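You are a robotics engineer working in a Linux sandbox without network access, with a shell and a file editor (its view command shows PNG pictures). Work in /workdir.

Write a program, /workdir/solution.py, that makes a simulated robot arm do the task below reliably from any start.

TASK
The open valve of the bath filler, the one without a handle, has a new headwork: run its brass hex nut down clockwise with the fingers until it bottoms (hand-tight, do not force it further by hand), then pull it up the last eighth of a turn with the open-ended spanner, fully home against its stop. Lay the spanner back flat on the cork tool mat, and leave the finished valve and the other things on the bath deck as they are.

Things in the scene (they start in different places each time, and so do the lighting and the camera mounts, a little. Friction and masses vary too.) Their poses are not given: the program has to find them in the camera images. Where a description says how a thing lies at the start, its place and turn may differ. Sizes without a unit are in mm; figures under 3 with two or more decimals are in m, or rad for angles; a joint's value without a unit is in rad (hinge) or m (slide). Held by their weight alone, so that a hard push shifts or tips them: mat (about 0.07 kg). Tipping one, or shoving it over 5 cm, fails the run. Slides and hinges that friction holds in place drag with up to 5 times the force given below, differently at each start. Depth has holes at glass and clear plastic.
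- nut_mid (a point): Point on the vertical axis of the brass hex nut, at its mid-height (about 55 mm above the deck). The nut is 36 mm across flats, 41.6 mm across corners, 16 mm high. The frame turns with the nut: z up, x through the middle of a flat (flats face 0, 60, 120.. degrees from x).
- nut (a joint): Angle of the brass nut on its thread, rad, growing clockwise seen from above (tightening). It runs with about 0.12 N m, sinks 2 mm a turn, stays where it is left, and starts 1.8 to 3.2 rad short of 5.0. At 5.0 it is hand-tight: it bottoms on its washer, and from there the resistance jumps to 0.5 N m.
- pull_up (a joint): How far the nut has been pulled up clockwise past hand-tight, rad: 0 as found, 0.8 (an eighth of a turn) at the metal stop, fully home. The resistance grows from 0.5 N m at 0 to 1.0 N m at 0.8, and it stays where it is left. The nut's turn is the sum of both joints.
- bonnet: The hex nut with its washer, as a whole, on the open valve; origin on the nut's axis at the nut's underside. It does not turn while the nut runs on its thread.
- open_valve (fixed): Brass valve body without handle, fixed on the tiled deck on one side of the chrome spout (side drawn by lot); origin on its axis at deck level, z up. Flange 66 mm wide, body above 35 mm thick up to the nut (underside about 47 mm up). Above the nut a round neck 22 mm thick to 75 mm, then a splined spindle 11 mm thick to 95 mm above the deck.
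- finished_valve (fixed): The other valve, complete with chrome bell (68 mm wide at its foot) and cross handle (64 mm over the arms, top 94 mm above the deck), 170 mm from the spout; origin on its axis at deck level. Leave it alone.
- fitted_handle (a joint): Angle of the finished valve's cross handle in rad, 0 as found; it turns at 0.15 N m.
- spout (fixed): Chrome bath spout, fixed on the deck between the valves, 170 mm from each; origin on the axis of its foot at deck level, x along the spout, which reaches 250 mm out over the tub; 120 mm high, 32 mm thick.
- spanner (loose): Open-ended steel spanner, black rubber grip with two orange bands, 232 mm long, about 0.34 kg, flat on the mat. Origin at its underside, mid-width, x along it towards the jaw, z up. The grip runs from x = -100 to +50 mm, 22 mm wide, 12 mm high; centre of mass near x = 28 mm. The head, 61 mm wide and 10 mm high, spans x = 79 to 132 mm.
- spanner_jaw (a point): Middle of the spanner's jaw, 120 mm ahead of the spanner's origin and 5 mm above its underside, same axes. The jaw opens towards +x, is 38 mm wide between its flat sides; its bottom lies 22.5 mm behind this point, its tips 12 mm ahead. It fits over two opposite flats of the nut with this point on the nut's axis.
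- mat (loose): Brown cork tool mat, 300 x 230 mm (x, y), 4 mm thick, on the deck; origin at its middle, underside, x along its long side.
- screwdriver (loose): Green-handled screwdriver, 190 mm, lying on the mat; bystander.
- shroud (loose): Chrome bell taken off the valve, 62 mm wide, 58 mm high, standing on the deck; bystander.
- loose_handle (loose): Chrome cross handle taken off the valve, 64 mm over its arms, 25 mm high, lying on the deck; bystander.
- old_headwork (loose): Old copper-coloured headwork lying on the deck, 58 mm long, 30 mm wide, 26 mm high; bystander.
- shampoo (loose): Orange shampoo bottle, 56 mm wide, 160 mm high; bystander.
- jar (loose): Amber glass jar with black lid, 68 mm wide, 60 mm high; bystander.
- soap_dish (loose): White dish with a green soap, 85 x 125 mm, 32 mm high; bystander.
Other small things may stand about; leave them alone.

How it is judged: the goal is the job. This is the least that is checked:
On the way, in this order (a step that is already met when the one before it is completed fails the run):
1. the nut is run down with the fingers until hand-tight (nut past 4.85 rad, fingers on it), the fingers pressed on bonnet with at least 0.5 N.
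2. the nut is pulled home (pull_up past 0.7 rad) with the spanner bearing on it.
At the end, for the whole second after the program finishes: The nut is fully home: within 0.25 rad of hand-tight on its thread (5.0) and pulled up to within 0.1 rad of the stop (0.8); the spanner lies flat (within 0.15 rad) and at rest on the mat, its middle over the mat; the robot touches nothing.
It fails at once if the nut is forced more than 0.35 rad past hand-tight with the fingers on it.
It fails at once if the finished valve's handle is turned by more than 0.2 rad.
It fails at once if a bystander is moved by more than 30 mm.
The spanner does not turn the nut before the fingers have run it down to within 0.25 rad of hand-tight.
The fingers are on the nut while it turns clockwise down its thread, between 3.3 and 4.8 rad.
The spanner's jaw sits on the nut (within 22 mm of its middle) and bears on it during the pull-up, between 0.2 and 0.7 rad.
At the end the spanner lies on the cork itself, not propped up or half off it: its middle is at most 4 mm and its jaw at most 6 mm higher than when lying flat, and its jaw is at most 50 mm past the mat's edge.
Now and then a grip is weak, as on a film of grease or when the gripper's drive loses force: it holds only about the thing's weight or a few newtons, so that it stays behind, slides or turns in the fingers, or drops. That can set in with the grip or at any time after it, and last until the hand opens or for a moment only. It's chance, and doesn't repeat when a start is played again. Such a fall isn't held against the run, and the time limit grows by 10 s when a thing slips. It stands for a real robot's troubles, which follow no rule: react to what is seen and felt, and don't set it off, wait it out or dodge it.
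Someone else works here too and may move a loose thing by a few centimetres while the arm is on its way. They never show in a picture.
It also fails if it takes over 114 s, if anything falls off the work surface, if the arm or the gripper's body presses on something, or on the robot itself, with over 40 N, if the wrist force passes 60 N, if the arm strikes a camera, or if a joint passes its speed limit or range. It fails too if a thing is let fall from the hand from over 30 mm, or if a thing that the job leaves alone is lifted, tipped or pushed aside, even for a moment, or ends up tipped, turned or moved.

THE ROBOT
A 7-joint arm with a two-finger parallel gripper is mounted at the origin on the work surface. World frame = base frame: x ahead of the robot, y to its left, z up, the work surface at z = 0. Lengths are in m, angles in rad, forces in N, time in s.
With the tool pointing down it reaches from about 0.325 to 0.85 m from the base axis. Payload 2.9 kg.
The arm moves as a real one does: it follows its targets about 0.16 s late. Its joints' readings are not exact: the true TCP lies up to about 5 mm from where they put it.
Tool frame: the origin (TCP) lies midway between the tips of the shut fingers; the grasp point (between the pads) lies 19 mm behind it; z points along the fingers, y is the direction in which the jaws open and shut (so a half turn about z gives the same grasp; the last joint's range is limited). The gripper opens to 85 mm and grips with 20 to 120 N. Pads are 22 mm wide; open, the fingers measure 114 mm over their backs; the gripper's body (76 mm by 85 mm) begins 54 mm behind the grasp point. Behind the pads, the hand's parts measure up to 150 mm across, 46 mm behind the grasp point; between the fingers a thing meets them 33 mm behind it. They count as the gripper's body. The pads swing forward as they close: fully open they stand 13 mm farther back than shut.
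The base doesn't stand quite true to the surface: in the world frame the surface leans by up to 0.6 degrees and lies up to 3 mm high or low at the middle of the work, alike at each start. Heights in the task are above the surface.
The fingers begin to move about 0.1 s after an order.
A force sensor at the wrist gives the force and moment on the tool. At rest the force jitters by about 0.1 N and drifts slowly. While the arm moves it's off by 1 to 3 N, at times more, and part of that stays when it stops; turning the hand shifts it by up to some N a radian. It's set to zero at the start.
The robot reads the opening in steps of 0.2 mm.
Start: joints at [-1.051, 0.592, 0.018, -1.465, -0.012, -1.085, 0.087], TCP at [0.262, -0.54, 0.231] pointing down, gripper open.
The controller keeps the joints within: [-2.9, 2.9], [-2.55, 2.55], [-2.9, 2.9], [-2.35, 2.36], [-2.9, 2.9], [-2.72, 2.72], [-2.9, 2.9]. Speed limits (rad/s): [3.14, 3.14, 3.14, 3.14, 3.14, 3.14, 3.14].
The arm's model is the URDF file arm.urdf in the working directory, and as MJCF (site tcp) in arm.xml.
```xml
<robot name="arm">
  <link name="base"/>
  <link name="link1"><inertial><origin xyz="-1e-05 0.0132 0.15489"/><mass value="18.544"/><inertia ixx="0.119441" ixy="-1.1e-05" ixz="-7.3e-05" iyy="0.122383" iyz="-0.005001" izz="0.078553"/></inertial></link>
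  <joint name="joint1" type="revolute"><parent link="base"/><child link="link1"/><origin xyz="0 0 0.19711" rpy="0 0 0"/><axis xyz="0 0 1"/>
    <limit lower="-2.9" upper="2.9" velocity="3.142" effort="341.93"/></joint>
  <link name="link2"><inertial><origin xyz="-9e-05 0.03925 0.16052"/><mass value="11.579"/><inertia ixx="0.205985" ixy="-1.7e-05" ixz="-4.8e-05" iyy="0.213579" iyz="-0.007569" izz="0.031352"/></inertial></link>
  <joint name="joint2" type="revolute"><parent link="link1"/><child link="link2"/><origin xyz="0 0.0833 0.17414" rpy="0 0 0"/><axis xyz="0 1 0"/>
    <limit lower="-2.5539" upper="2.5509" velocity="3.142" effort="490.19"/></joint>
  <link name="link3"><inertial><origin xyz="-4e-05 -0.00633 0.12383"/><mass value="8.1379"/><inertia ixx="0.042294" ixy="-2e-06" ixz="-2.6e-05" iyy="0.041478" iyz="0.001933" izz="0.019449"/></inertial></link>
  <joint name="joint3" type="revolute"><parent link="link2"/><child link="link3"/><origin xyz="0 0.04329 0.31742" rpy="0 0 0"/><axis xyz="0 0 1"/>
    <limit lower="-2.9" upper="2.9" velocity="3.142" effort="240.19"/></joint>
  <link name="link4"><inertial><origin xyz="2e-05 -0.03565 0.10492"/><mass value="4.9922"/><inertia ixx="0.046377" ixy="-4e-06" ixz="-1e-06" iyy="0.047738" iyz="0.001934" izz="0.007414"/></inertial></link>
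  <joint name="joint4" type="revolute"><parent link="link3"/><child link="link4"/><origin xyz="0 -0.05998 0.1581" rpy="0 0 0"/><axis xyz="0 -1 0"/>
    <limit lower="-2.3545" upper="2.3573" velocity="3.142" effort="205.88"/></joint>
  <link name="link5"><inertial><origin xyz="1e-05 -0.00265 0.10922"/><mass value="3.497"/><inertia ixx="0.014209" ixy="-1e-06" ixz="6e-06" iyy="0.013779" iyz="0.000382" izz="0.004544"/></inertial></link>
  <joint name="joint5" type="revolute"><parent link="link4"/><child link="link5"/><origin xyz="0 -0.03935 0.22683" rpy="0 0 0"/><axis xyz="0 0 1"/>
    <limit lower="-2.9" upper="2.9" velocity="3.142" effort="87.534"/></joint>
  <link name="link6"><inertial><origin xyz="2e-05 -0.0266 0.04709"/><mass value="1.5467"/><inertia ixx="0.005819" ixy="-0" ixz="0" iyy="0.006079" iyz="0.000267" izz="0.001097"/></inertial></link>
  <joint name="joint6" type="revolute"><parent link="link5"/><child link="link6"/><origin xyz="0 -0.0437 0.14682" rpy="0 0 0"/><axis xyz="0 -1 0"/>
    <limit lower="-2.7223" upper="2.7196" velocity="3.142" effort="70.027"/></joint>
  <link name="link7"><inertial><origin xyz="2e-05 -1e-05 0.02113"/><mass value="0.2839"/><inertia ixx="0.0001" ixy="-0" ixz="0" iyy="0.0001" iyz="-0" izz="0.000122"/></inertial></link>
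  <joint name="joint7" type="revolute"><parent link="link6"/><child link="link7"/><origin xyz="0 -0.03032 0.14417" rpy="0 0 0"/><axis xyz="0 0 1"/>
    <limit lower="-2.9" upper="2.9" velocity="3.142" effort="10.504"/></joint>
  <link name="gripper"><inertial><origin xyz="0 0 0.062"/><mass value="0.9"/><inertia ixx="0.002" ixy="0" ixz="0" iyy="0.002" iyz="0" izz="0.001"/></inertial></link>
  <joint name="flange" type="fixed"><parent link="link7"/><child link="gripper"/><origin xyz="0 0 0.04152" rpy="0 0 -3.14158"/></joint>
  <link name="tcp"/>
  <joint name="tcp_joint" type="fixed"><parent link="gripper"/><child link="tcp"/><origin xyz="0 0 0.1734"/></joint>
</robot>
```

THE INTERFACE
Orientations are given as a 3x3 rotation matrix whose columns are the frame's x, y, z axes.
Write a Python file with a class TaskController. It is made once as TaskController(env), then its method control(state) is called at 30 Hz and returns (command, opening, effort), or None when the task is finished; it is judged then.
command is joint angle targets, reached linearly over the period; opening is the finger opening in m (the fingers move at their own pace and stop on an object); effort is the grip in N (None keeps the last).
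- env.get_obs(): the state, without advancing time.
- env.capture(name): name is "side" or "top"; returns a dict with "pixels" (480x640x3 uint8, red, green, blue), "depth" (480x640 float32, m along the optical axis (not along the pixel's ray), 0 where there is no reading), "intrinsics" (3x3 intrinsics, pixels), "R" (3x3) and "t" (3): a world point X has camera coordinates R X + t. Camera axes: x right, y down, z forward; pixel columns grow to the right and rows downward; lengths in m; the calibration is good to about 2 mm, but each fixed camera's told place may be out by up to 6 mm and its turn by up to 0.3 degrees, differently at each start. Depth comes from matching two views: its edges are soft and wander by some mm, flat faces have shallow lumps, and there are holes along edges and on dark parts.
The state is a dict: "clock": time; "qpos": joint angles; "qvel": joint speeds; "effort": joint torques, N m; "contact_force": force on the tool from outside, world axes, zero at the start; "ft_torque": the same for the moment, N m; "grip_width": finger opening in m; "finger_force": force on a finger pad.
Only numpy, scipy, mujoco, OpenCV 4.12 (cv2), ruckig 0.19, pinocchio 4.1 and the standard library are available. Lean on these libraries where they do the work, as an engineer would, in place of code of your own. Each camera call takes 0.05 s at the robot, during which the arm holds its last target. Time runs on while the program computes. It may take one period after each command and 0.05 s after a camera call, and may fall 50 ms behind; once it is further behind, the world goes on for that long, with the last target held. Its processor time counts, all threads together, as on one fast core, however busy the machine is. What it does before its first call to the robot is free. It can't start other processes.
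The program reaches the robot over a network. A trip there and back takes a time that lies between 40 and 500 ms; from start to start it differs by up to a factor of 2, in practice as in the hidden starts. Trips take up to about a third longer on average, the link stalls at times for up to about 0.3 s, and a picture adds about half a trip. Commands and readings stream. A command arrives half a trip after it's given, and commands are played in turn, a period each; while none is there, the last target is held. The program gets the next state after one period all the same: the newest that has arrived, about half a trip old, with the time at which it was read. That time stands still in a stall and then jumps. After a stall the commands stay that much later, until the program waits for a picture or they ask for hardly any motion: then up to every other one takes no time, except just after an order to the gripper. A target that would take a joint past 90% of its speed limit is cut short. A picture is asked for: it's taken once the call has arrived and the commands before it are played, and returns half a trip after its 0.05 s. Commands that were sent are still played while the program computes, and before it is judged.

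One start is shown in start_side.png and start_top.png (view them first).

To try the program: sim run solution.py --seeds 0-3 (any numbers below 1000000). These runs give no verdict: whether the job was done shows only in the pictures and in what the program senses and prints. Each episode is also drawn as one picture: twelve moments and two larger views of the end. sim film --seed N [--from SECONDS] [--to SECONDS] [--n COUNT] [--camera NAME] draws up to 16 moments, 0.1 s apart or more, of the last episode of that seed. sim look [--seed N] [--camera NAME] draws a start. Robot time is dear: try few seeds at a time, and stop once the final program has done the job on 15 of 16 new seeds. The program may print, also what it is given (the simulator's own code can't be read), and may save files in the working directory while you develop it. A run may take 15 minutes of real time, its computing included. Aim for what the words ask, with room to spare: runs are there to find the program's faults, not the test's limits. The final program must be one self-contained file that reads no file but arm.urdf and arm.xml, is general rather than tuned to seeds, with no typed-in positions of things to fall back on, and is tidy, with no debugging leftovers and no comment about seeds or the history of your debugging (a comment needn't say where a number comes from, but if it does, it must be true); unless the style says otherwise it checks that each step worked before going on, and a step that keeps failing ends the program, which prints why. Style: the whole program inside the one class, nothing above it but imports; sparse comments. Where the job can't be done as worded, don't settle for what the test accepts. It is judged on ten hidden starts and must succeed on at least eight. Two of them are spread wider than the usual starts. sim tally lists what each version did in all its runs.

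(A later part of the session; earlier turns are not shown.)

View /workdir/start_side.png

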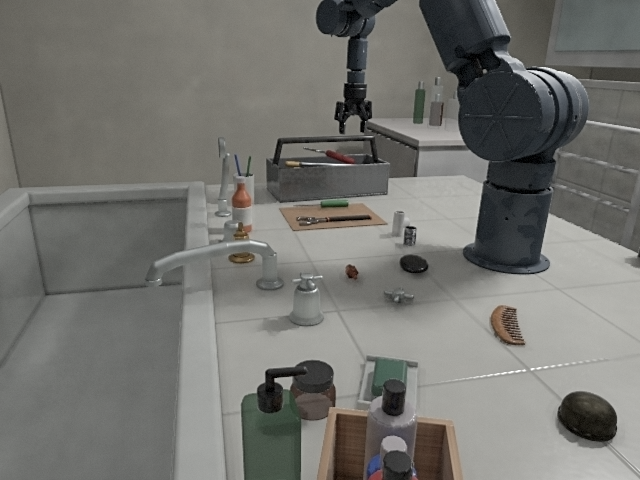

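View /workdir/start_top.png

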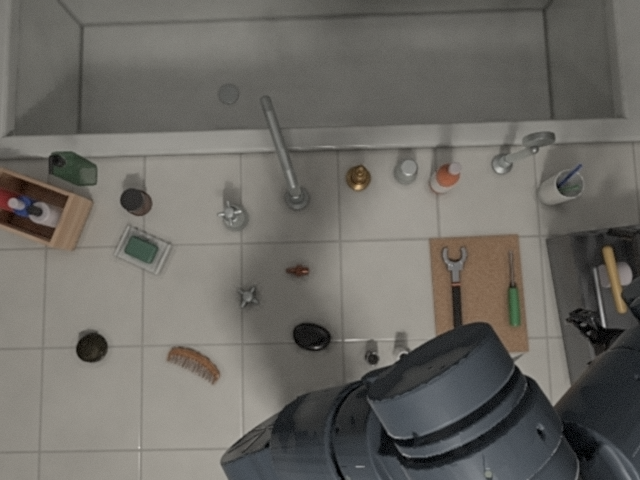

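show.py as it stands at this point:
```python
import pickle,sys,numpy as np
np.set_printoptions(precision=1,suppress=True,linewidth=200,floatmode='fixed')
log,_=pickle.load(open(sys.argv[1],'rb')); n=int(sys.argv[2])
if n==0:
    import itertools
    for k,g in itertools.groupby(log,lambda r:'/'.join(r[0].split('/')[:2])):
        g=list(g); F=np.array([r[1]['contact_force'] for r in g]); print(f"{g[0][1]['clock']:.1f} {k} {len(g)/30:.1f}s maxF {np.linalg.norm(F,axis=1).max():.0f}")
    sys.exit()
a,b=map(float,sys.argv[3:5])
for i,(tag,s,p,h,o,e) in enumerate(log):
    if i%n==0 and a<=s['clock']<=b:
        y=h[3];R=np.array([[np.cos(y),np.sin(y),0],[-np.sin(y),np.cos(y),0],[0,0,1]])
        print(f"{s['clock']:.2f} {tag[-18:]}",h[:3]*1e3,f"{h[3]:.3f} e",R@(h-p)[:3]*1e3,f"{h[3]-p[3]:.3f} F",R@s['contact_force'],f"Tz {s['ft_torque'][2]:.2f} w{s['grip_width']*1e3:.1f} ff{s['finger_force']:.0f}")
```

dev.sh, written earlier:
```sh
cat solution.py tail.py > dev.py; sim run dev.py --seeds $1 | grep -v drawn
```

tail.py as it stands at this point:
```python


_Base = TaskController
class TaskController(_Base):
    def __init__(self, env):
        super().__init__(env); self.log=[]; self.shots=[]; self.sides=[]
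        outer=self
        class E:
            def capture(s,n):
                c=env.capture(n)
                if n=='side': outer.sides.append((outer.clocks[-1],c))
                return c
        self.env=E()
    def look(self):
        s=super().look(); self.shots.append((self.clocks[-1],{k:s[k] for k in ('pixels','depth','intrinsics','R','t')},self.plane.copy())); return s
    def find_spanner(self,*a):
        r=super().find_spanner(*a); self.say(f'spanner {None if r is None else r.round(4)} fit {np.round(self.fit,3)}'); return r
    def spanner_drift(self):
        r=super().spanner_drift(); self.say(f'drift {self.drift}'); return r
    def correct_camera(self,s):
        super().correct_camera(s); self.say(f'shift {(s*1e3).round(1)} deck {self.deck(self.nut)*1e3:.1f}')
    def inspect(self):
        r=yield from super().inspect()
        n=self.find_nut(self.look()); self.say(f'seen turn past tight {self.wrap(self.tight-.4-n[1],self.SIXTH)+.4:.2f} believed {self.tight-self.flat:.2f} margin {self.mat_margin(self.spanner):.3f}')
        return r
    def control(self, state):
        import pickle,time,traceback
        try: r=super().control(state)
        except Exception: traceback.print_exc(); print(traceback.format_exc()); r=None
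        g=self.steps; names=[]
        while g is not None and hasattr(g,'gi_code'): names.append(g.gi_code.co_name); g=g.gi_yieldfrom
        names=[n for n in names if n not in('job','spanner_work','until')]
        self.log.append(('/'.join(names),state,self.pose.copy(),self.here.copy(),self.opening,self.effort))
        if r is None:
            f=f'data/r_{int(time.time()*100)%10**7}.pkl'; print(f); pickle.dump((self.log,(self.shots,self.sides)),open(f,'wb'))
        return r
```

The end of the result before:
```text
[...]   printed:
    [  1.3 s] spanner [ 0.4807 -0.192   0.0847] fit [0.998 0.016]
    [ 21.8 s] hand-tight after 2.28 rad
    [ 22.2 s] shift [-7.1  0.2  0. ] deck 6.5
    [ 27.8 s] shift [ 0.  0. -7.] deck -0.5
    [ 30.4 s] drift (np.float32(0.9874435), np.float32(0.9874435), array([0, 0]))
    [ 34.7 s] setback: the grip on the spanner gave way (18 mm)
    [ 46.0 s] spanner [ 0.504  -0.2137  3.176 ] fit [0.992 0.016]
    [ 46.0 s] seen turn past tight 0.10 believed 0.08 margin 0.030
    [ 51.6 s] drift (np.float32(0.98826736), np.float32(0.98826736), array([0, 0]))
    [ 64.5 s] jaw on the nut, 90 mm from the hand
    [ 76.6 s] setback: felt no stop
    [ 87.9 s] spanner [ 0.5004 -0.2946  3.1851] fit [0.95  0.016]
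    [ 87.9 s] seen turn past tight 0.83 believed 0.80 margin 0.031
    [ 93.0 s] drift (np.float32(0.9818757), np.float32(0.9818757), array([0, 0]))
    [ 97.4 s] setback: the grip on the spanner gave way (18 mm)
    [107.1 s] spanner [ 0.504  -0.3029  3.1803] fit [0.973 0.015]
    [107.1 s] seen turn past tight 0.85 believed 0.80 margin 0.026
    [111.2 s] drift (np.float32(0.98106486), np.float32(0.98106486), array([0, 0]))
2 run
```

```bash
cd /workdir; sed -i 's/        g=self.steps; names=\[\]/        if state["clock"]>STOP: r=None\n        g=self.steps; names=[]/; s/^_Base = TaskController/_Base = TaskController\nSTOP=112/' tail.py; sed -i 's/^STOP=.*/STOP=64/' tail.py; sh dev.sh 1 | tee out.txt; f=$(grep -o 'data/r.*pkl' out.txt); python show.py $f 0 | tail -32;  python show.py $f 6 28.5 62
```

```text
seed 1: ran (65.48 s, 0.12 s of it while the program computed)
  peaks (forces smoothed over 0.04 s; joint_speed as a share of its limit): {'wrist_N': 27.41, 'joint_speed': 0.72}
  printed:
    [  1.2 s] spanner [ 0.4308 -0.1876  6.1433] fit [1.046 0.014]
    [ 21.1 s] hand-tight after 2.13 rad
    [ 21.5 s] shift [ 3.3 -8.6  0. ] deck 0.5
    [ 25.8 s] shift [ 0.  0. -1.] deck -0.4
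    [ 28.4 s] drift (np.float32(0.964029), np.float32(0.964029), array([0, 0]))
    [ 41.9 s] jaw on the nut, 88 mm from the hand
    [ 50.7 s] at the stop: 1.8 N m, +0.27 rad from where it was expected
    data/r_2141725.pkl
1 run
10.0 run_down/settle 0.9s maxF 4
10.9 run_down/clamp_nut 2.3s maxF 16
13.2 run_down/regrip_nut 2.4s maxF 10
15.6 run_down/turn_nut 5.2s maxF 9
20.8 run_down/settle 0.3s maxF 7
21.1 run_down/release 0.4s maxF 9
21.5 gauge_height/move 0.6s maxF 3
22.1 gauge_height/settle 0.2s maxF 3
22.3 gauge_height 0.7s maxF 3
23.0 gauge_height/move 0.6s maxF 3
23.5 gauge_height/creep 2.2s maxF 3
25.8 pick_up/travel 2.6s maxF 12
28.4 pick_up/move 0.5s maxF 3
29.1 pick_up/creep 1.5s maxF 2
30.6 pick_up/settle 0.3s maxF 2
30.9 pick_up 0.5s maxF 2
31.3 pick_up/wait 0.4s maxF 44
31.7 pick_up/move 0.5s maxF 13
32.3 pick_up/settle 0.3s maxF 5
32.5 bring_to_nut/travel 3.1s maxF 5
35.6 slide_on/creep 6.2s maxF 5
41.9 slide_on/move 0.3s maxF 8
42.2 pull 8.5s maxF 12
50.7 slide_off/move 0.6s maxF 14
51.4 slide_off/settle 1.0s maxF 13
52.4 slide_off/move 1.3s maxF 27
53.6 slide_off/settle 0.2s maxF 3
53.8 lay_back/travel 2.9s maxF 5
56.9 lay_back/creep 3.6s maxF 5
60.5 lay_back/move 0.3s maxF 18
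60.8 lay_back/release 0.4s maxF 18
61.3 inspect/inspect 2.8s maxF 4
28.83 pick_up/move [ 462.9 -199.2   49.3] -0.139 e [0.9 1.1 9.4] 0.001 F [0.7 2.1 0.4] Tz 0.03 w50.1 ff0
29.03 pick_up/move [ 462.7 -200.0   47.3] -0.140 e [ 0.8  0.2 21.3] 0.000 F [1.0 1.8 1.5] Tz 0.04 w50.1 ff0
29.23 pick_up/creep [ 461.9 -200.1   33.1] -0.140 e [0.0 0.0 9.3] -0.000 F [-0.2  2.2 -0.1] Tz 0.04 w50.1 ff0
29.42 pick_up/creep [ 460.5 -199.7   24.5] -0.140 e [-1.3  0.2  3.7] -0.000 F [0.5 2.0 0.4] Tz 0.03 w50.1 ff0
29.62 pick_up/creep [ 462.5 -200.3   23.7] -0.140 e [ 0.7 -0.1  5.8] 0.000 F [0.8 1.9 0.7] Tz 0.05 w50.1 ff0
29.82 pick_up/creep [ 462.4 -200.3   20.2] -0.140 e [ 0.6 -0.1  5.4] 0.000 F [0.7 1.8 0.5] Tz 0.05 w50.1 ff0
30.02 pick_up/creep [ 461.7 -200.0   17.1] -0.140 e [-0.1  0.1  5.2] 0.000 F [0.7 2.0 0.4] Tz 0.04 w50.1 ff0
30.23 pick_up/creep [ 461.5 -199.9   13.9] -0.140 e [-0.4  0.1  5.0] 0.000 F [0.8 1.8 0.6] Tz 0.04 w50.1 ff0
30.43 pick_up/creep [ 461.6 -200.0   10.8] -0.140 e [-0.3  0.1  4.9] 0.000 F [1.0 1.8 0.6] Tz 0.04 w50.1 ff0
30.62 pick_up/settle [ 461.6 -200.0    7.9] -0.140 e [-0.2  0.1  4.1] 0.000 F [0.8 1.8 0.8] Tz 0.02 w50.1 ff0
30.82 pick_up/settle [ 461.7 -200.0    5.0] -0.140 e [-0.2  0.1  1.2] 0.000 F [0.7 1.7 0.6] Tz 0.02 w50.1 ff0
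31.02 pick_up [ 461.5 -199.9    3.7] -0.140 e [-0.3  0.1 -0.2] 0.000 F [0.7 1.9 0.5] Tz 0.03 w50.1 ff0
31.23 pick_up [ 461.6 -200.0    3.7] -0.140 e [-0.2  0.1 -0.1] 0.000 F [0.9 1.8 0.6] Tz 0.04 w35.5 ff0
31.43 pick_up/wait [ 461.9 -200.1    3.9] -0.140 e [0.1 0.0 0.0] 0.000 F [1.6 2.0 2.7] Tz 0.02 w20.9 ff30
31.62 pick_up/wait [ 462.3 -200.2    4.1] -0.140 e [0.4 0.0 0.3] 0.000 F [ 0.6  3.3 13.2] Tz 0.03 w18.4 ff98
31.82 pick_up/move [ 462.3 -200.2    4.1] -0.140 e [ 0.4  0.0 -2.6] 0.000 F [ 0.9  3.5 12.1] Tz 0.03 w18.4 ff98
32.02 pick_up/move [ 462.2 -200.2    4.1] -0.140 e [  0.4   0.0 -14.5] 0.000 F [ 1.0  3.7 11.9] Tz 0.02 w18.4 ff98
32.23 pick_up/move [ 462.0 -200.0    4.3] -0.140 e [  0.1   0.1 -19.5] -0.000 F [ 0.5  1.8 -4.2] Tz 0.03 w18.4 ff98
32.41 pick_up/settle [ 460.5 -200.0   16.5] -0.140 e [-1.3 -0.1 -7.4] -0.000 F [ 0.1  2.4 -3.3] Tz 0.05 w18.4 ff98
32.62 to_nut/travel/move [ 461.8 -200.7   23.7] -0.137 e [ 0.1 -0.6 -3.3] 0.002 F [ 0.6  1.8 -3.2] Tz 0.02 w18.4 ff98
32.83 to_nut/travel/move [ 461.0 -200.0   23.5] -0.139 e [ -0.9   0.0 -40.1] 0.001 F [ 0.8  1.9 -3.3] Tz 0.02 w18.4 ff98
33.02 to_nut/travel/move [ 457.4 -198.6   32.0] -0.139 e [ -4.6   0.9 -82.1] 0.001 F [ 0.6  2.3 -4.7] Tz 0.04 w18.4 ff98
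33.23 to_nut/travel/move [ 457.9 -199.0   77.1] -0.140 e [ -4.0   0.6 -52.1] 0.000 F [ 0.8  1.6 -2.2] Tz 0.03 w18.4 ff98
33.42 to_nut/travel/move [ 460.5 -200.8  122.1] -0.141 e [-0.1 -7.3 -7.2] -0.013 F [ 0.2  2.0 -1.5] Tz 0.05 w18.4 ff98
33.62 to_nut/travel/move [ 460.1 -200.5  129.2] -0.141 e [ 10.1 -52.7  -0.0] -0.104 F [ 0.4  1.9 -3.7] Tz 0.04 w18.4 ff98
33.83 to_nut/travel/move [ 460.4 -187.8  128.8] -0.116 e [  28.3 -100.8   -0.4] -0.207 F [ 3.9  0.0 -3.0] Tz 0.03 w18.4 ff98
34.02 to_nut/travel/move [ 453.2 -134.5  128.8] -0.012 e [ 19.3 -76.9  -0.4] -0.162 F [ 1.4  1.2 -3.6] Tz 0.03 w18.4 ff98
34.23 to_nut/travel/move [440.2 -77.9 130.4] 0.107 e [  3.4 -22.2   2.5] -0.045 F [-0.1  3.4 -3.3] Tz 0.06 w18.4 ff98
34.42 to_nut/travel/move [435.1 -60.0 130.2] 0.147 e [ 0.1 -3.9 29.3] -0.005 F [ 1.3  2.5 -3.5] Tz 0.04 w18.4 ff98
34.62 to_nut/travel/move [437.5 -58.5 127.7] 0.149 e [ 2.7 -2.8 65.1] -0.003 F [ 0.9  2.2 -0.6] Tz 0.03 w18.4 ff98
34.82 to_nut/travel/move [437.9 -57.2  96.2] 0.146 e [ 3.2 -1.5 45.4] -0.007 F [ 1.0  2.0 -3.0] Tz 0.05 w18.4 ff98
35.02 _nut/travel/settle [434.8 -56.3  59.5] 0.141 e [ 0.3 -0.2  8.6] -0.011 F [ 0.5  1.6 -4.7] Tz 0.04 w18.4 ff98
35.23 _nut/travel/settle [435.1 -57.1  52.7] 0.147 e [ 0.5 -1.0  1.9] -0.005 F [ 0.7  2.0 -3.0] Tz 0.04 w18.4 ff98
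35.42 _nut/travel/settle [435.5 -56.7  52.7] 0.150 e [ 1.0 -0.7  1.8] -0.002 F [ 1.3  2.2 -2.9] Tz 0.03 w18.4 ff98
35.63 slide_on/creep [434.6 -56.8  51.5] 0.151 e [-0.3 -0.6  0.6] -0.001 F [ 1.2  2.0 -3.3] Tz 0.06 w18.4 ff98
35.83 slide_on/creep [434.5 -55.9  50.8] 0.152 e [-2.7  0.3 -0.0] 0.000 F [ 1.2  2.5 -3.0] Tz 0.06 w18.4 ff98
36.02 slide_on/creep [434.2 -56.0  50.5] 0.152 e [-5.4  0.3 -0.4] -0.000 F [ 0.9  2.2 -3.1] Tz 0.04 w18.4 ff98
36.23 slide_on/creep [434.7 -55.6  49.6] 0.152 e [-7.3  0.5 -1.3] -0.000 F [ 0.1  2.3 -3.7] Tz 0.04 w18.4 ff98
36.40 slide_on/creep [441.1 -55.0  50.5] 0.153 e [-3.3  0.1 -0.3] 0.001 F [ 1.6  2.1 -3.0] Tz 0.05 w18.4 ff98
36.62 slide_on/creep [442.9 -54.8  50.7] 0.153 e [-3.9  0.1 -0.2] 0.001 F [ 0.9  2.3 -3.2] Tz 0.04 w18.4 ff98
36.83 slide_on/creep [445.2 -54.5  50.8] 0.153 e [-4.0  0.0 -0.1] 0.001 F [ 0.9  2.1 -3.4] Tz 0.05 w18.4 ff98
37.02 slide_on/creep [447.4 -54.2  50.8] 0.153 e [-4.1  0.0 -0.0] 0.001 F [ 1.1  2.0 -3.0] Tz 0.02 w18.4 ff98
37.23 slide_on/creep [450.0 -53.8  50.8] 0.153 e [-3.9 -0.0 -0.0] 0.001 F [ 0.8  2.3 -3.0] Tz 0.02 w18.4 ff98
37.42 slide_on/creep [452.2 -53.5  50.8] 0.153 e [-4.0 -0.0 -0.0] 0.001 F [ 1.2  2.6 -3.1] Tz 0.03 w18.4 ff98
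37.62 slide_on/creep [454.5 -53.2  50.8] 0.154 e [-4.1 -0.1 -0.0] 0.001 F [ 1.3  2.4 -3.1] Tz 0.05 w18.4 ff98
37.81 slide_on/creep [456.8 -52.8  50.8] 0.154 e [-4.2 -0.1 -0.0] 0.002 F [ 1.2  2.4 -3.0] Tz 0.04 w18.4 ff98
38.02 slide_on/creep [459.3 -52.5  50.8] 0.154 e [-4.1 -0.1 -0.0] 0.002 F [ 1.1  2.2 -3.1] Tz 0.04 w18.4 ff98
38.23 slide_on/creep [461.8 -52.1  50.9] 0.154 e [-4.0 -0.1  0.0] 0.002 F [ 1.4  2.3 -3.3] Tz 0.04 w18.4 ff98
38.43 slide_on/creep [464.1 -51.5  50.8] 0.153 e [-4.0  0.2 -0.1] 0.000 F [ 1.1  2.3 -3.0] Tz 0.05 w18.4 ff98
38.62 slide_on/creep [466.4 -51.1  50.8] 0.153 e [-4.1  0.1 -0.0] 0.000 F [ 1.2  2.2 -3.3] Tz 0.05 w18.4 ff98
38.83 slide_on/creep [468.8 -50.8  50.8] 0.153 e [-4.1  0.1 -0.0] 0.001 F [ 1.4  2.3 -3.1] Tz 0.03 w18.4 ff98
39.02 slide_on/creep [471.1 -50.5  50.8] 0.153 e [-3.5  0.1 -0.0] 0.001 F [ 0.9  2.4 -3.2] Tz 0.04 w18.4 ff98
39.23 slide_on/creep [473.4 -49.8  50.7] 0.152 e [-2.0  0.4 -0.1] -0.000 F [ 1.3  2.4 -2.8] Tz 0.04 w18.4 ff98
39.42 slide_on/creep [474.7 -49.7  50.7] 0.152 e [-1.8  0.3 -0.1] -0.000 F [ 0.9  2.3 -3.3] Tz 0.05 w18.4 ff98
39.62 slide_on/creep [475.7 -49.5  50.8] 0.152 e [-1.7  0.3 -0.0] -0.000 F [ 1.1  2.2 -3.0] Tz 0.03 w18.4 ff98
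39.83 slide_on/creep [476.7 -49.4  50.8] 0.152 e [-1.7  0.3 -0.1] -0.000 F [ 1.0  2.2 -3.1] Tz 0.05 w18.4 ff98
40.01 slide_on/creep [477.6 -49.2  50.8] 0.152 e [-1.8  0.3 -0.1] -0.000 F [ 0.8  2.2 -3.3] Tz 0.05 w18.4 ff98
40.22 slide_on/creep [478.3 -49.2  50.8] 0.152 e [-2.1  0.3 -0.1] -0.000 F [ 1.0  2.3 -3.1] Tz 0.05 w18.4 ff98
40.41 slide_on/creep [479.2 -49.0  50.8] 0.152 e [-2.1  0.3 -0.1] -0.000 F [ 1.0  2.1 -3.0] Tz 0.03 w18.4 ff98
40.61 slide_on/creep [480.2 -48.9  50.8] 0.152 e [-2.2  0.3 -0.1] -0.000 F [ 1.0  2.1 -3.1] Tz 0.03 w18.4 ff98
40.83 slide_on/creep [481.3 -48.7  50.8] 0.152 e [-2.1  0.3 -0.1] -0.000 F [ 1.2  2.3 -3.1] Tz 0.04 w18.4 ff98
41.02 slide_on/creep [482.3 -48.6  50.8] 0.152 e [-2.1  0.3 -0.1] -0.000 F [ 1.2  2.4 -3.1] Tz 0.04 w18.4 ff98
41.23 slide_on/creep [483.3 -48.4  50.8] 0.152 e [-2.1  0.3 -0.1] -0.000 F [ 1.0  2.1 -3.1] Tz 0.06 w18.4 ff98
41.42 slide_on/creep [484.3 -48.3  50.8] 0.152 e [-2.1  0.3 -0.1] -0.000 F [ 1.1  2.1 -2.8] Tz 0.01 w18.4 ff98
41.62 slide_on/creep [484.6 -48.2  50.7] 0.152 e [-2.7  0.3 -0.2] -0.000 F [-0.6  2.0 -3.1] Tz -0.00 w18.4 ff98
41.83 slide_on/creep [484.8 -48.2  50.5] 0.152 e [-3.5  0.3 -0.4] -0.000 F [-3.5  2.5 -3.2] Tz 0.11 w18.4 ff98
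42.02 slide_on/move [484.9 -48.1  50.4] 0.151 e [ 0.5  0.3 -0.5] -0.001 F [-6.2  2.2 -2.5] Tz -0.01 w18.4 ff98
42.23 pull [485.0 -48.1  50.2] 0.151 e [ 1.9 -0.0 -0.6] 0.003 F [-7.7  2.0 -1.9] Tz 0.00 w18.4 ff98
42.42 pull [485.0 -48.1  50.2] 0.151 e [ 1.8 -3.8 -0.6] 0.046 F [-7.6  2.3 -2.2] Tz 0.06 w18.4 ff98
42.62 pull [484.6 -47.8  50.0] 0.138 e [ 1.1 -8.7 -0.9] 0.093 F [-0.5  1.4 -2.9] Tz -0.00 w18.4 ff98
42.83 pull [482.0 -43.2  48.5] 0.091 e [-1.0 -9.1 -2.3] 0.106 F [ 0.7  1.7 -3.2] Tz -0.02 w18.4 ff98
43.02 pull [481.1 -38.3  48.2] 0.035 e [-1.6 -9.4 -2.7] 0.110 F [ 0.7  1.2 -3.2] Tz 0.04 w18.4 ff98
43.23 pull [480.7 -33.3  48.0] -0.026 e [-2.0 -9.7 -2.8] 0.110 F [ 0.7 -1.0 -3.6] Tz 0.20 w18.4 ff98
43.42 pull [481.2 -28.4  48.0] -0.083 e [ -1.8 -10.2  -2.9] 0.113 F [ 0.5 -2.7 -3.3] Tz 0.28 w18.4 ff99
43.63 pull [481.8 -22.8  48.0] -0.148 e [-1.8 -9.9 -2.9] 0.107 F [ 2.3 -2.9 -3.1] Tz 0.27 w18.4 ff99
43.83 pull [482.4 -17.9  48.1] -0.205 e [ -2.0 -10.3  -2.8] 0.110 F [ 4.6 -2.5 -3.8] Tz 0.31 w18.4 ff99
44.02 pull [483.3 -12.9  48.2] -0.265 e [ -2.2 -10.6  -2.6] 0.111 F [ 7.8 -2.2 -3.6] Tz 0.30 w18.4 ff99
44.23 pull [484.7  -7.8  48.5] -0.326 e [ -2.4 -10.7  -2.3] 0.110 F [ 8.2 -2.2 -5.0] Tz 0.45 w18.4 ff99
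44.42 pull [486.5  -3.0  49.0] -0.383 e [ -2.3 -10.9  -1.8] 0.112 F [ 4.7 -2.6 -5.7] Tz 0.41 w18.4 ff99
44.63 pull [488.9   2.2  49.7] -0.447 e [ -2.1 -10.5  -1.2] 0.109 F [ 0.7 -3.4 -6.4] Tz 0.34 w18.4 ff99
44.83 pull [491.3   6.7  50.8] -0.503 e [ -2.0 -10.8  -0.1] 0.112 F [ 1.1 -3.8 -8.8] Tz 0.43 w18.3 ff99
45.02 pull [493.9  11.2  51.2] -0.563 e [-1.7 -8.5  0.3] 0.085 F [ 0.9 -3.7 -9.0] Tz 0.46 w18.3 ff99
45.23 pull [496.6  15.3  51.0] -0.617 e [-1.5 -4.8  0.1] 0.042 F [ 1.1 -4.5 -8.5] Tz 0.46 w18.3 ff99
45.43 pull [497.9  17.2  50.9] -0.645 e [-1.4 -3.6  0.1] 0.027 F [ 1.0 -4.4 -7.8] Tz 0.40 w18.3 ff99
45.62 pull [498.5  18.0  51.0] -0.656 e [-1.4 -3.6  0.1] 0.027 F [ 0.9 -4.1 -8.2] Tz 0.43 w18.3 ff99
45.83 pull [499.2  18.8  51.0] -0.669 e [-1.4 -3.6  0.1] 0.026 F [ 0.9 -4.2 -8.6] Tz 0.52 w18.3 ff99
46.02 pull [499.8  19.7  50.9] -0.681 e [-1.4 -3.6  0.1] 0.026 F [ 0.6 -4.0 -8.6] Tz 0.52 w18.3 ff99
46.22 pull [500.7  20.6  50.8] -0.695 e [-1.4 -3.4 -0.1] 0.025 F [-1.5 -4.5 -7.3] Tz 0.38 w18.3 ff99
46.42 pull [501.3  21.5  50.7] -0.706 e [-1.4 -3.4 -0.2] 0.025 F [-1.5 -4.3 -7.8] Tz 0.49 w18.3 ff99
46.61 pull [501.9  22.2  50.7] -0.717 e [-1.4 -3.5 -0.2] 0.026 F [-1.2 -4.9 -7.2] Tz 0.47 w18.3 ff99
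46.83 pull [502.7  23.1  50.7] -0.730 e [-1.4 -3.5 -0.2] 0.025 F [-1.4 -4.5 -7.6] Tz 0.51 w18.3 ff99
47.02 pull [503.3  23.8  50.7] -0.742 e [-1.4 -3.5 -0.2] 0.025 F [-1.5 -4.6 -7.1] Tz 0.42 w18.3 ff99
47.21 pull [504.0  24.5  50.7] -0.753 e [-1.4 -3.6 -0.2] 0.026 F [-1.3 -4.9 -7.4] Tz 0.50 w18.3 ff99
47.42 pull [504.8  25.4  50.6] -0.766 e [-1.4 -3.5 -0.2] 0.026 F [-1.3 -5.0 -7.6] Tz 0.52 w18.3 ff99
47.63 pull [505.5  26.2  50.6] -0.779 e [-1.4 -3.5 -0.2] 0.024 F [-1.1 -5.0 -7.2] Tz 0.47 w18.3 ff99
47.83 pull [506.2  26.9  50.6] -0.789 e [-1.4 -3.6 -0.2] 0.026 F [-1.3 -4.9 -7.5] Tz 0.50 w18.3 ff99
48.03 pull [507.0  27.6  50.6] -0.802 e [-1.4 -3.6 -0.3] 0.025 F [-1.1 -5.0 -7.0] Tz 0.50 w18.3 ff99
48.22 pull [507.7  28.3  50.6] -0.813 e [-1.4 -3.7 -0.3] 0.026 F [-0.9 -4.5 -7.2] Tz 0.50 w18.3 ff99
48.42 pull [508.5  29.0  50.6] -0.826 e [-1.3 -3.7 -0.3] 0.025 F [-1.1 -5.0 -7.3] Tz 0.47 w18.3 ff99
48.62 pull [509.2  29.7  50.6] -0.838 e [-1.3 -3.7 -0.3] 0.025 F [-1.2 -5.1 -7.1] Tz 0.46 w18.3 ff99
48.82 pull [510.0  30.4  50.6] -0.849 e [-1.3 -3.8 -0.3] 0.027 F [-1.1 -5.1 -7.4] Tz 0.57 w18.3 ff99
49.02 pull [510.8  31.0  50.6] -0.861 e [-1.2 -3.9 -0.3] 0.026 F [ 0.1 -5.6 -6.9] Tz 0.54 w18.3 ff99
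49.23 pull [511.5  31.5  50.5] -0.872 e [-1.1 -4.0 -0.3] 0.027 F [ 0.2 -5.7 -7.5] Tz 0.64 w18.3 ff99
49.42 pull [512.3  32.1  50.5] -0.884 e [-1.0 -4.1 -0.3] 0.027 F [ 0.8 -6.3 -7.4] Tz 0.66 w18.3 ff99
49.62 pull [513.0  32.6  50.5] -0.895 e [-0.9 -4.3 -0.3] 0.028 F [ 1.2 -7.0 -7.5] Tz 0.71 w18.3 ff99
49.83 pull [514.0  33.1  50.5] -0.908 e [-0.7 -4.2 -0.3] 0.027 F [ 2.1 -6.9 -7.2] Tz 0.67 w18.3 ff99
50.02 pull [514.6  33.6  50.5] -0.919 e [-0.7 -4.5 -0.3] 0.028 F [ 2.0 -7.5 -7.7] Tz 0.80 w18.3 ff99
50.23 pull [515.4  34.1  50.5] -0.931 e [-0.6 -4.6 -0.4] 0.028 F [ 3.1 -7.9 -7.1] Tz 0.76 w18.3 ff99
50.42 pull [516.5  34.6  50.5] -0.943 e [-0.4 -4.6 -0.3] 0.028 F [ 3.8 -7.7 -7.4] Tz 0.77 w18.3 ff99
50.63 pull [517.1  35.1  50.5] -0.955 e [-0.3 -4.8 -0.4] 0.028 F [ 4.2 -8.4 -7.3] Tz 0.88 w18.3 ff100
50.83 slide_off/move [517.7  35.5  50.4] -0.966 e [-0.4 -3.5 -0.4] 0.011 F [ 4.5 -8.9 -7.2] Tz 0.94 w18.3 ff100
51.02 slide_off/move [518.5  36.6  50.4] -0.976 e [-1.2  4.1 -0.5] -0.072 F [ 1.8 -7.7 -6.7] Tz 0.83 w18.3 ff100
51.23 slide_off/move [517.8  36.1  50.3] -0.949 e [-1.3  8.4 -0.6] -0.104 F [  1.6 -11.3  -6.7] Tz 0.26 w18.3 ff99
51.43 slide_off/settle [513.1  33.4  49.0] -0.876 e [-1.5  3.3 -1.9] -0.033 F [ 9.3 -6.7 -3.6] Tz -0.03 w18.3 ff99
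51.62 slide_off/settle [510.8  32.0  47.8] -0.847 e [-2.0  0.7 -3.1] -0.004 F [ 8.5 -5.8 -2.2] Tz -0.07 w18.3 ff99
51.83 slide_off/settle [510.3  31.9  47.6] -0.843 e [-2.1  0.3 -3.3] 0.001 F [ 8.5 -6.4 -2.1] Tz -0.01 w18.3 ff99
52.02 slide_off/settle [510.3  31.9  47.6] -0.842 e [-2.1  0.2 -3.3] 0.001 F [ 8.4 -6.8 -2.1] Tz -0.08 w18.3 ff99
52.22 slide_off/settle [510.3  31.8  47.6] -0.842 e [-2.1  0.2 -3.3] 0.001 F [ 8.3 -6.6 -2.5] Tz -0.01 w18.3 ff99
52.42 slide_off/move [510.3  31.8  47.6] -0.843 e [-0.9  0.1 -3.3] 0.001 F [ 8.7 -6.4 -2.4] Tz -0.04 w18.3 ff99
52.62 slide_off/move [510.3  31.8  47.6] -0.842 e [ 7.2 -0.2 -3.3] 0.002 F [ 8.4 -6.9 -2.2] Tz -0.02 w18.3 ff99
52.83 slide_off/move [510.0  31.7  47.7] -0.845 e [15.1 -0.6 -3.2] -0.001 F [12.8 -3.3 -2.9] Tz 0.01 w18.3 ff99
53.03 slide_off/move [508.4  33.5  49.0] -0.850 e [20.7 -0.5 -1.8] -0.006 F [26.3 -4.5 -5.4] Tz 0.13 w18.3 ff99
53.22 slide_off/move [498.5  43.1  47.6] -0.845 e [14.9 -1.5 -3.2] -0.002 F [ 0.2  1.1 -3.7] Tz 0.10 w18.3 ff99
53.42 slide_off/move [493.5  49.1  50.0] -0.846 e [15.0 -0.9 -0.9] -0.003 F [ 0.3  0.3 -2.8] Tz 0.01 w18.3 ff100
53.62 slide_off/settle [488.4  55.2  51.2] -0.846 e [10.9 -0.6  0.4] -0.003 F [ 0.4  0.5 -3.3] Tz 0.02 w18.3 ff100
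54.08 y_back/travel/move [481.8  63.5  51.0] -0.844 e [ 0.3  0.0 -0.3] -0.001 F [ 0.2  0.5 -3.2] Tz 0.02 w18.3 ff100
54.29 y_back/travel/move [481.7  63.5  50.9] -0.844 e [  0.2  -0.1 -22.5] -0.001 F [ 0.4  0.6 -3.1] Tz -0.00 w18.3 ff100
54.48 y_back/travel/move [483.3  63.8  54.0] -0.844 e [  1.0   1.3 -62.2] -0.001 F [ 0.5  1.5 -4.6] Tz 0.01 w18.3 ff99
54.68 y_back/travel/move [476.4  61.2  82.1] -0.843 e [ -1.6  -5.5 -47.2] 0.000 F [-1.0 -0.7 -4.6] Tz 0.02 w18.3 ff99
54.88 y_back/travel/move [480.6  62.0 120.4] -0.843 e [-4.6  0.9 -8.9] -0.019 F [ 0.5  0.6 -1.9] Tz 0.02 w18.3 ff100
55.09 y_back/travel/move [480.7  63.4 129.1] -0.840 e [-43.8  25.9  -0.2] -0.162 F [-0.3  0.2 -3.7] Tz 0.02 w18.3 ff99
55.29 y_back/travel/move [484.9  53.1 130.9] -0.771 e [-93.2  82.7   1.7] -0.364 F [-0.8  2.2 -2.6] Tz 0.01 w18.3 ff99
55.49 y_back/travel/move [494.7  -2.7 133.0] -0.583 e [-73.0 130.6   3.7] -0.432 F [ 0.0  1.9 -3.0] Tz 0.02 w18.3 ff99
55.69 y_back/travel/move [494.7 -89.6 132.4] -0.320 e [-12.0 100.4   3.2] -0.287 F [ 0.8  1.2 -3.8] Tz 0.04 w18.3 ff99
55.90 y_back/travel/move [ 482.6 -162.0  132.1] -0.107 e [ 5.7 30.3  3.2] -0.084 F [ 0.4  0.5 -3.5] Tz 0.03 w18.3 ff99
56.08 y_back/travel/move [ 476.4 -185.4  132.0] -0.033 e [ 2.6  6.2 24.6] -0.010 F [ 0.7  1.2 -3.2] Tz 0.04 w18.3 ff99
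56.29 y_back/travel/move [ 474.0 -188.3  128.2] -0.019 e [ 0.3  3.2 60.6] 0.004 F [ 0.4  1.6 -2.0] Tz 0.06 w18.3 ff100
56.48 y_back/travel/move [ 479.9 -190.8  102.7] -0.021 e [ 6.2  0.8 71.4] 0.002 F [ 1.1  1.2 -2.6] Tz 0.05 w18.3 ff100
56.69 y_back/travel/move [ 477.8 -189.3   57.9] -0.023 e [ 4.0  2.3 33.6] 0.001 F [ 0.9  2.0 -3.3] Tz 0.03 w18.3 ff99
56.89 back/travel/settle [ 475.4 -189.0   27.3] -0.023 e [1.7 2.5 3.0] 0.000 F [ 1.2  2.2 -3.8] Tz 0.03 w18.3 ff99
57.09 lay_back/creep [ 475.2 -190.3   24.3] -0.022 e [1.5 1.2 2.5] 0.001 F [ 1.4  2.0 -2.9] Tz 0.04 w18.3 ff99
57.28 lay_back/creep [ 474.7 -190.7   23.9] -0.023 e [1.0 0.8 4.4] 0.001 F [ 0.9  2.3 -3.5] Tz 0.04 w18.3 ff99
57.49 lay_back/creep [ 475.7 -191.2   23.1] -0.023 e [2.0 0.3 6.1] 0.001 F [ 0.8  1.9 -2.6] Tz 0.05 w18.3 ff99
57.68 lay_back/creep [ 474.3 -190.8   19.1] -0.023 e [0.6 0.7 4.4] 0.001 F [ 1.1  2.1 -2.9] Tz 0.04 w18.3 ff99
57.89 lay_back/creep [ 474.1 -190.7   16.2] -0.022 e [0.4 0.8 4.0] 0.001 F [ 1.0  2.2 -3.0] Tz 0.05 w18.3 ff99
58.10 lay_back/creep [ 474.1 -190.7   13.8] -0.022 e [0.4 0.8 3.6] 0.001 F [ 0.7  1.7 -2.8] Tz 0.04 w18.3 ff99
58.27 lay_back/creep [ 474.1 -190.7   11.6] -0.022 e [0.4 0.8 2.1] 0.001 F [ 0.8  2.2 -2.9] Tz 0.06 w18.3 ff99
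58.50 lay_back/creep [ 473.5 -191.7    9.9] -0.024 e [-0.2 -0.2  1.0] -0.000 F [ 0.7  1.9 -3.0] Tz 0.02 w18.3 ff99
58.70 lay_back/creep [ 473.6 -191.7    9.5] -0.024 e [-0.0 -0.2  1.1] -0.000 F [ 0.9  1.7 -3.0] Tz 0.05 w18.3 ff99
58.88 lay_back/creep [ 473.6 -191.6    8.9] -0.024 e [-0.0 -0.2  1.1] -0.000 F [ 0.8  1.9 -3.1] Tz 0.05 w18.3 ff99
59.09 lay_back/creep [ 473.6 -191.6    8.2] -0.024 e [-0.0 -0.1  1.1] -0.000 F [ 0.8  2.0 -3.0] Tz 0.04 w18.3 ff99
59.29 lay_back/creep [ 473.7 -191.6    7.6] -0.024 e [-0.0 -0.1  1.1] -0.000 F [ 0.8  2.0 -2.9] Tz 0.03 w18.3 ff99
59.49 lay_back/creep [ 473.7 -191.7    7.1] -0.023 e [-0.0 -0.2  1.1] 0.000 F [ 0.8  1.9 -3.0] Tz 0.06 w18.3 ff99
59.67 lay_back/creep [ 473.7 -191.8    6.5] -0.023 e [ 0.0 -0.3  1.2] 0.001 F [ 1.1  2.4 -3.0] Tz 0.03 w18.3 ff99
59.88 lay_back/creep [ 473.7 -191.8    5.9] -0.023 e [ 0.0 -0.3  1.2] 0.001 F [ 0.8  2.1 -3.0] Tz 0.05 w18.3 ff99
60.10 lay_back/creep [ 473.7 -191.7    5.2] -0.023 e [ 0.0 -0.3  1.1] 0.000 F [ 0.9  1.9 -3.2] Tz 0.03 w18.3 ff99
60.29 lay_back/creep [ 473.7 -191.7    4.7] -0.023 e [ 0.0 -0.2  1.1] 0.000 F [ 0.9  2.0 -3.1] Tz 0.05 w18.3 ff99
60.48 lay_back/move [ 473.7 -191.7    4.3] -0.023 e [ 0.1 -0.2  1.2] 0.000 F [0.2 2.7 2.3] Tz 0.03 w18.3 ff100
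60.67 lay_back/move [ 473.7 -191.7    4.2] -0.023 e [ 0.1 -0.2  0.1] 0.000 F [-1.4  5.2 12.9] Tz 0.04 w18.3 ff101
60.89 lay_back/release [ 473.7 -191.7    4.2] -0.023 e [ 0.1 -0.2 -0.1] 0.000 F [-2.0  5.6 16.3] Tz 0.04 w18.3 ff102
61.09 lay_back/release [ 473.8 -191.8    4.2] -0.023 e [ 0.1 -0.3 -0.1] -0.000 F [-1.2  2.7 -1.1] Tz 0.02 w19.1 ff79
61.29 nspect/travel/move [ 473.7 -191.7    3.7] -0.023 e [ 0.0 -0.2 -1.0] 0.000 F [0.5 2.1 0.5] Tz 0.05 w44.8 ff0
61.49 nspect/travel/move [ 473.7 -191.7    3.7] -0.023 e [  0.0  -0.2 -23.8] 0.000 F [0.8 1.8 0.3] Tz 0.03 w44.9 ff0
61.68 nspect/travel/move [ 473.8 -191.8    4.0] -0.023 e [  0.1  -0.3 -90.3] -0.000 F [ 1.2  1.7 -0.5] Tz 0.04 w44.9 ff0
61.90 nspect/travel/move [ 468.3 -191.1   40.5] -0.021 e [  -5.4    0.3 -130.0] 0.002 F [1.4 3.0 0.3] Tz 0.03 w44.9 ff0
```

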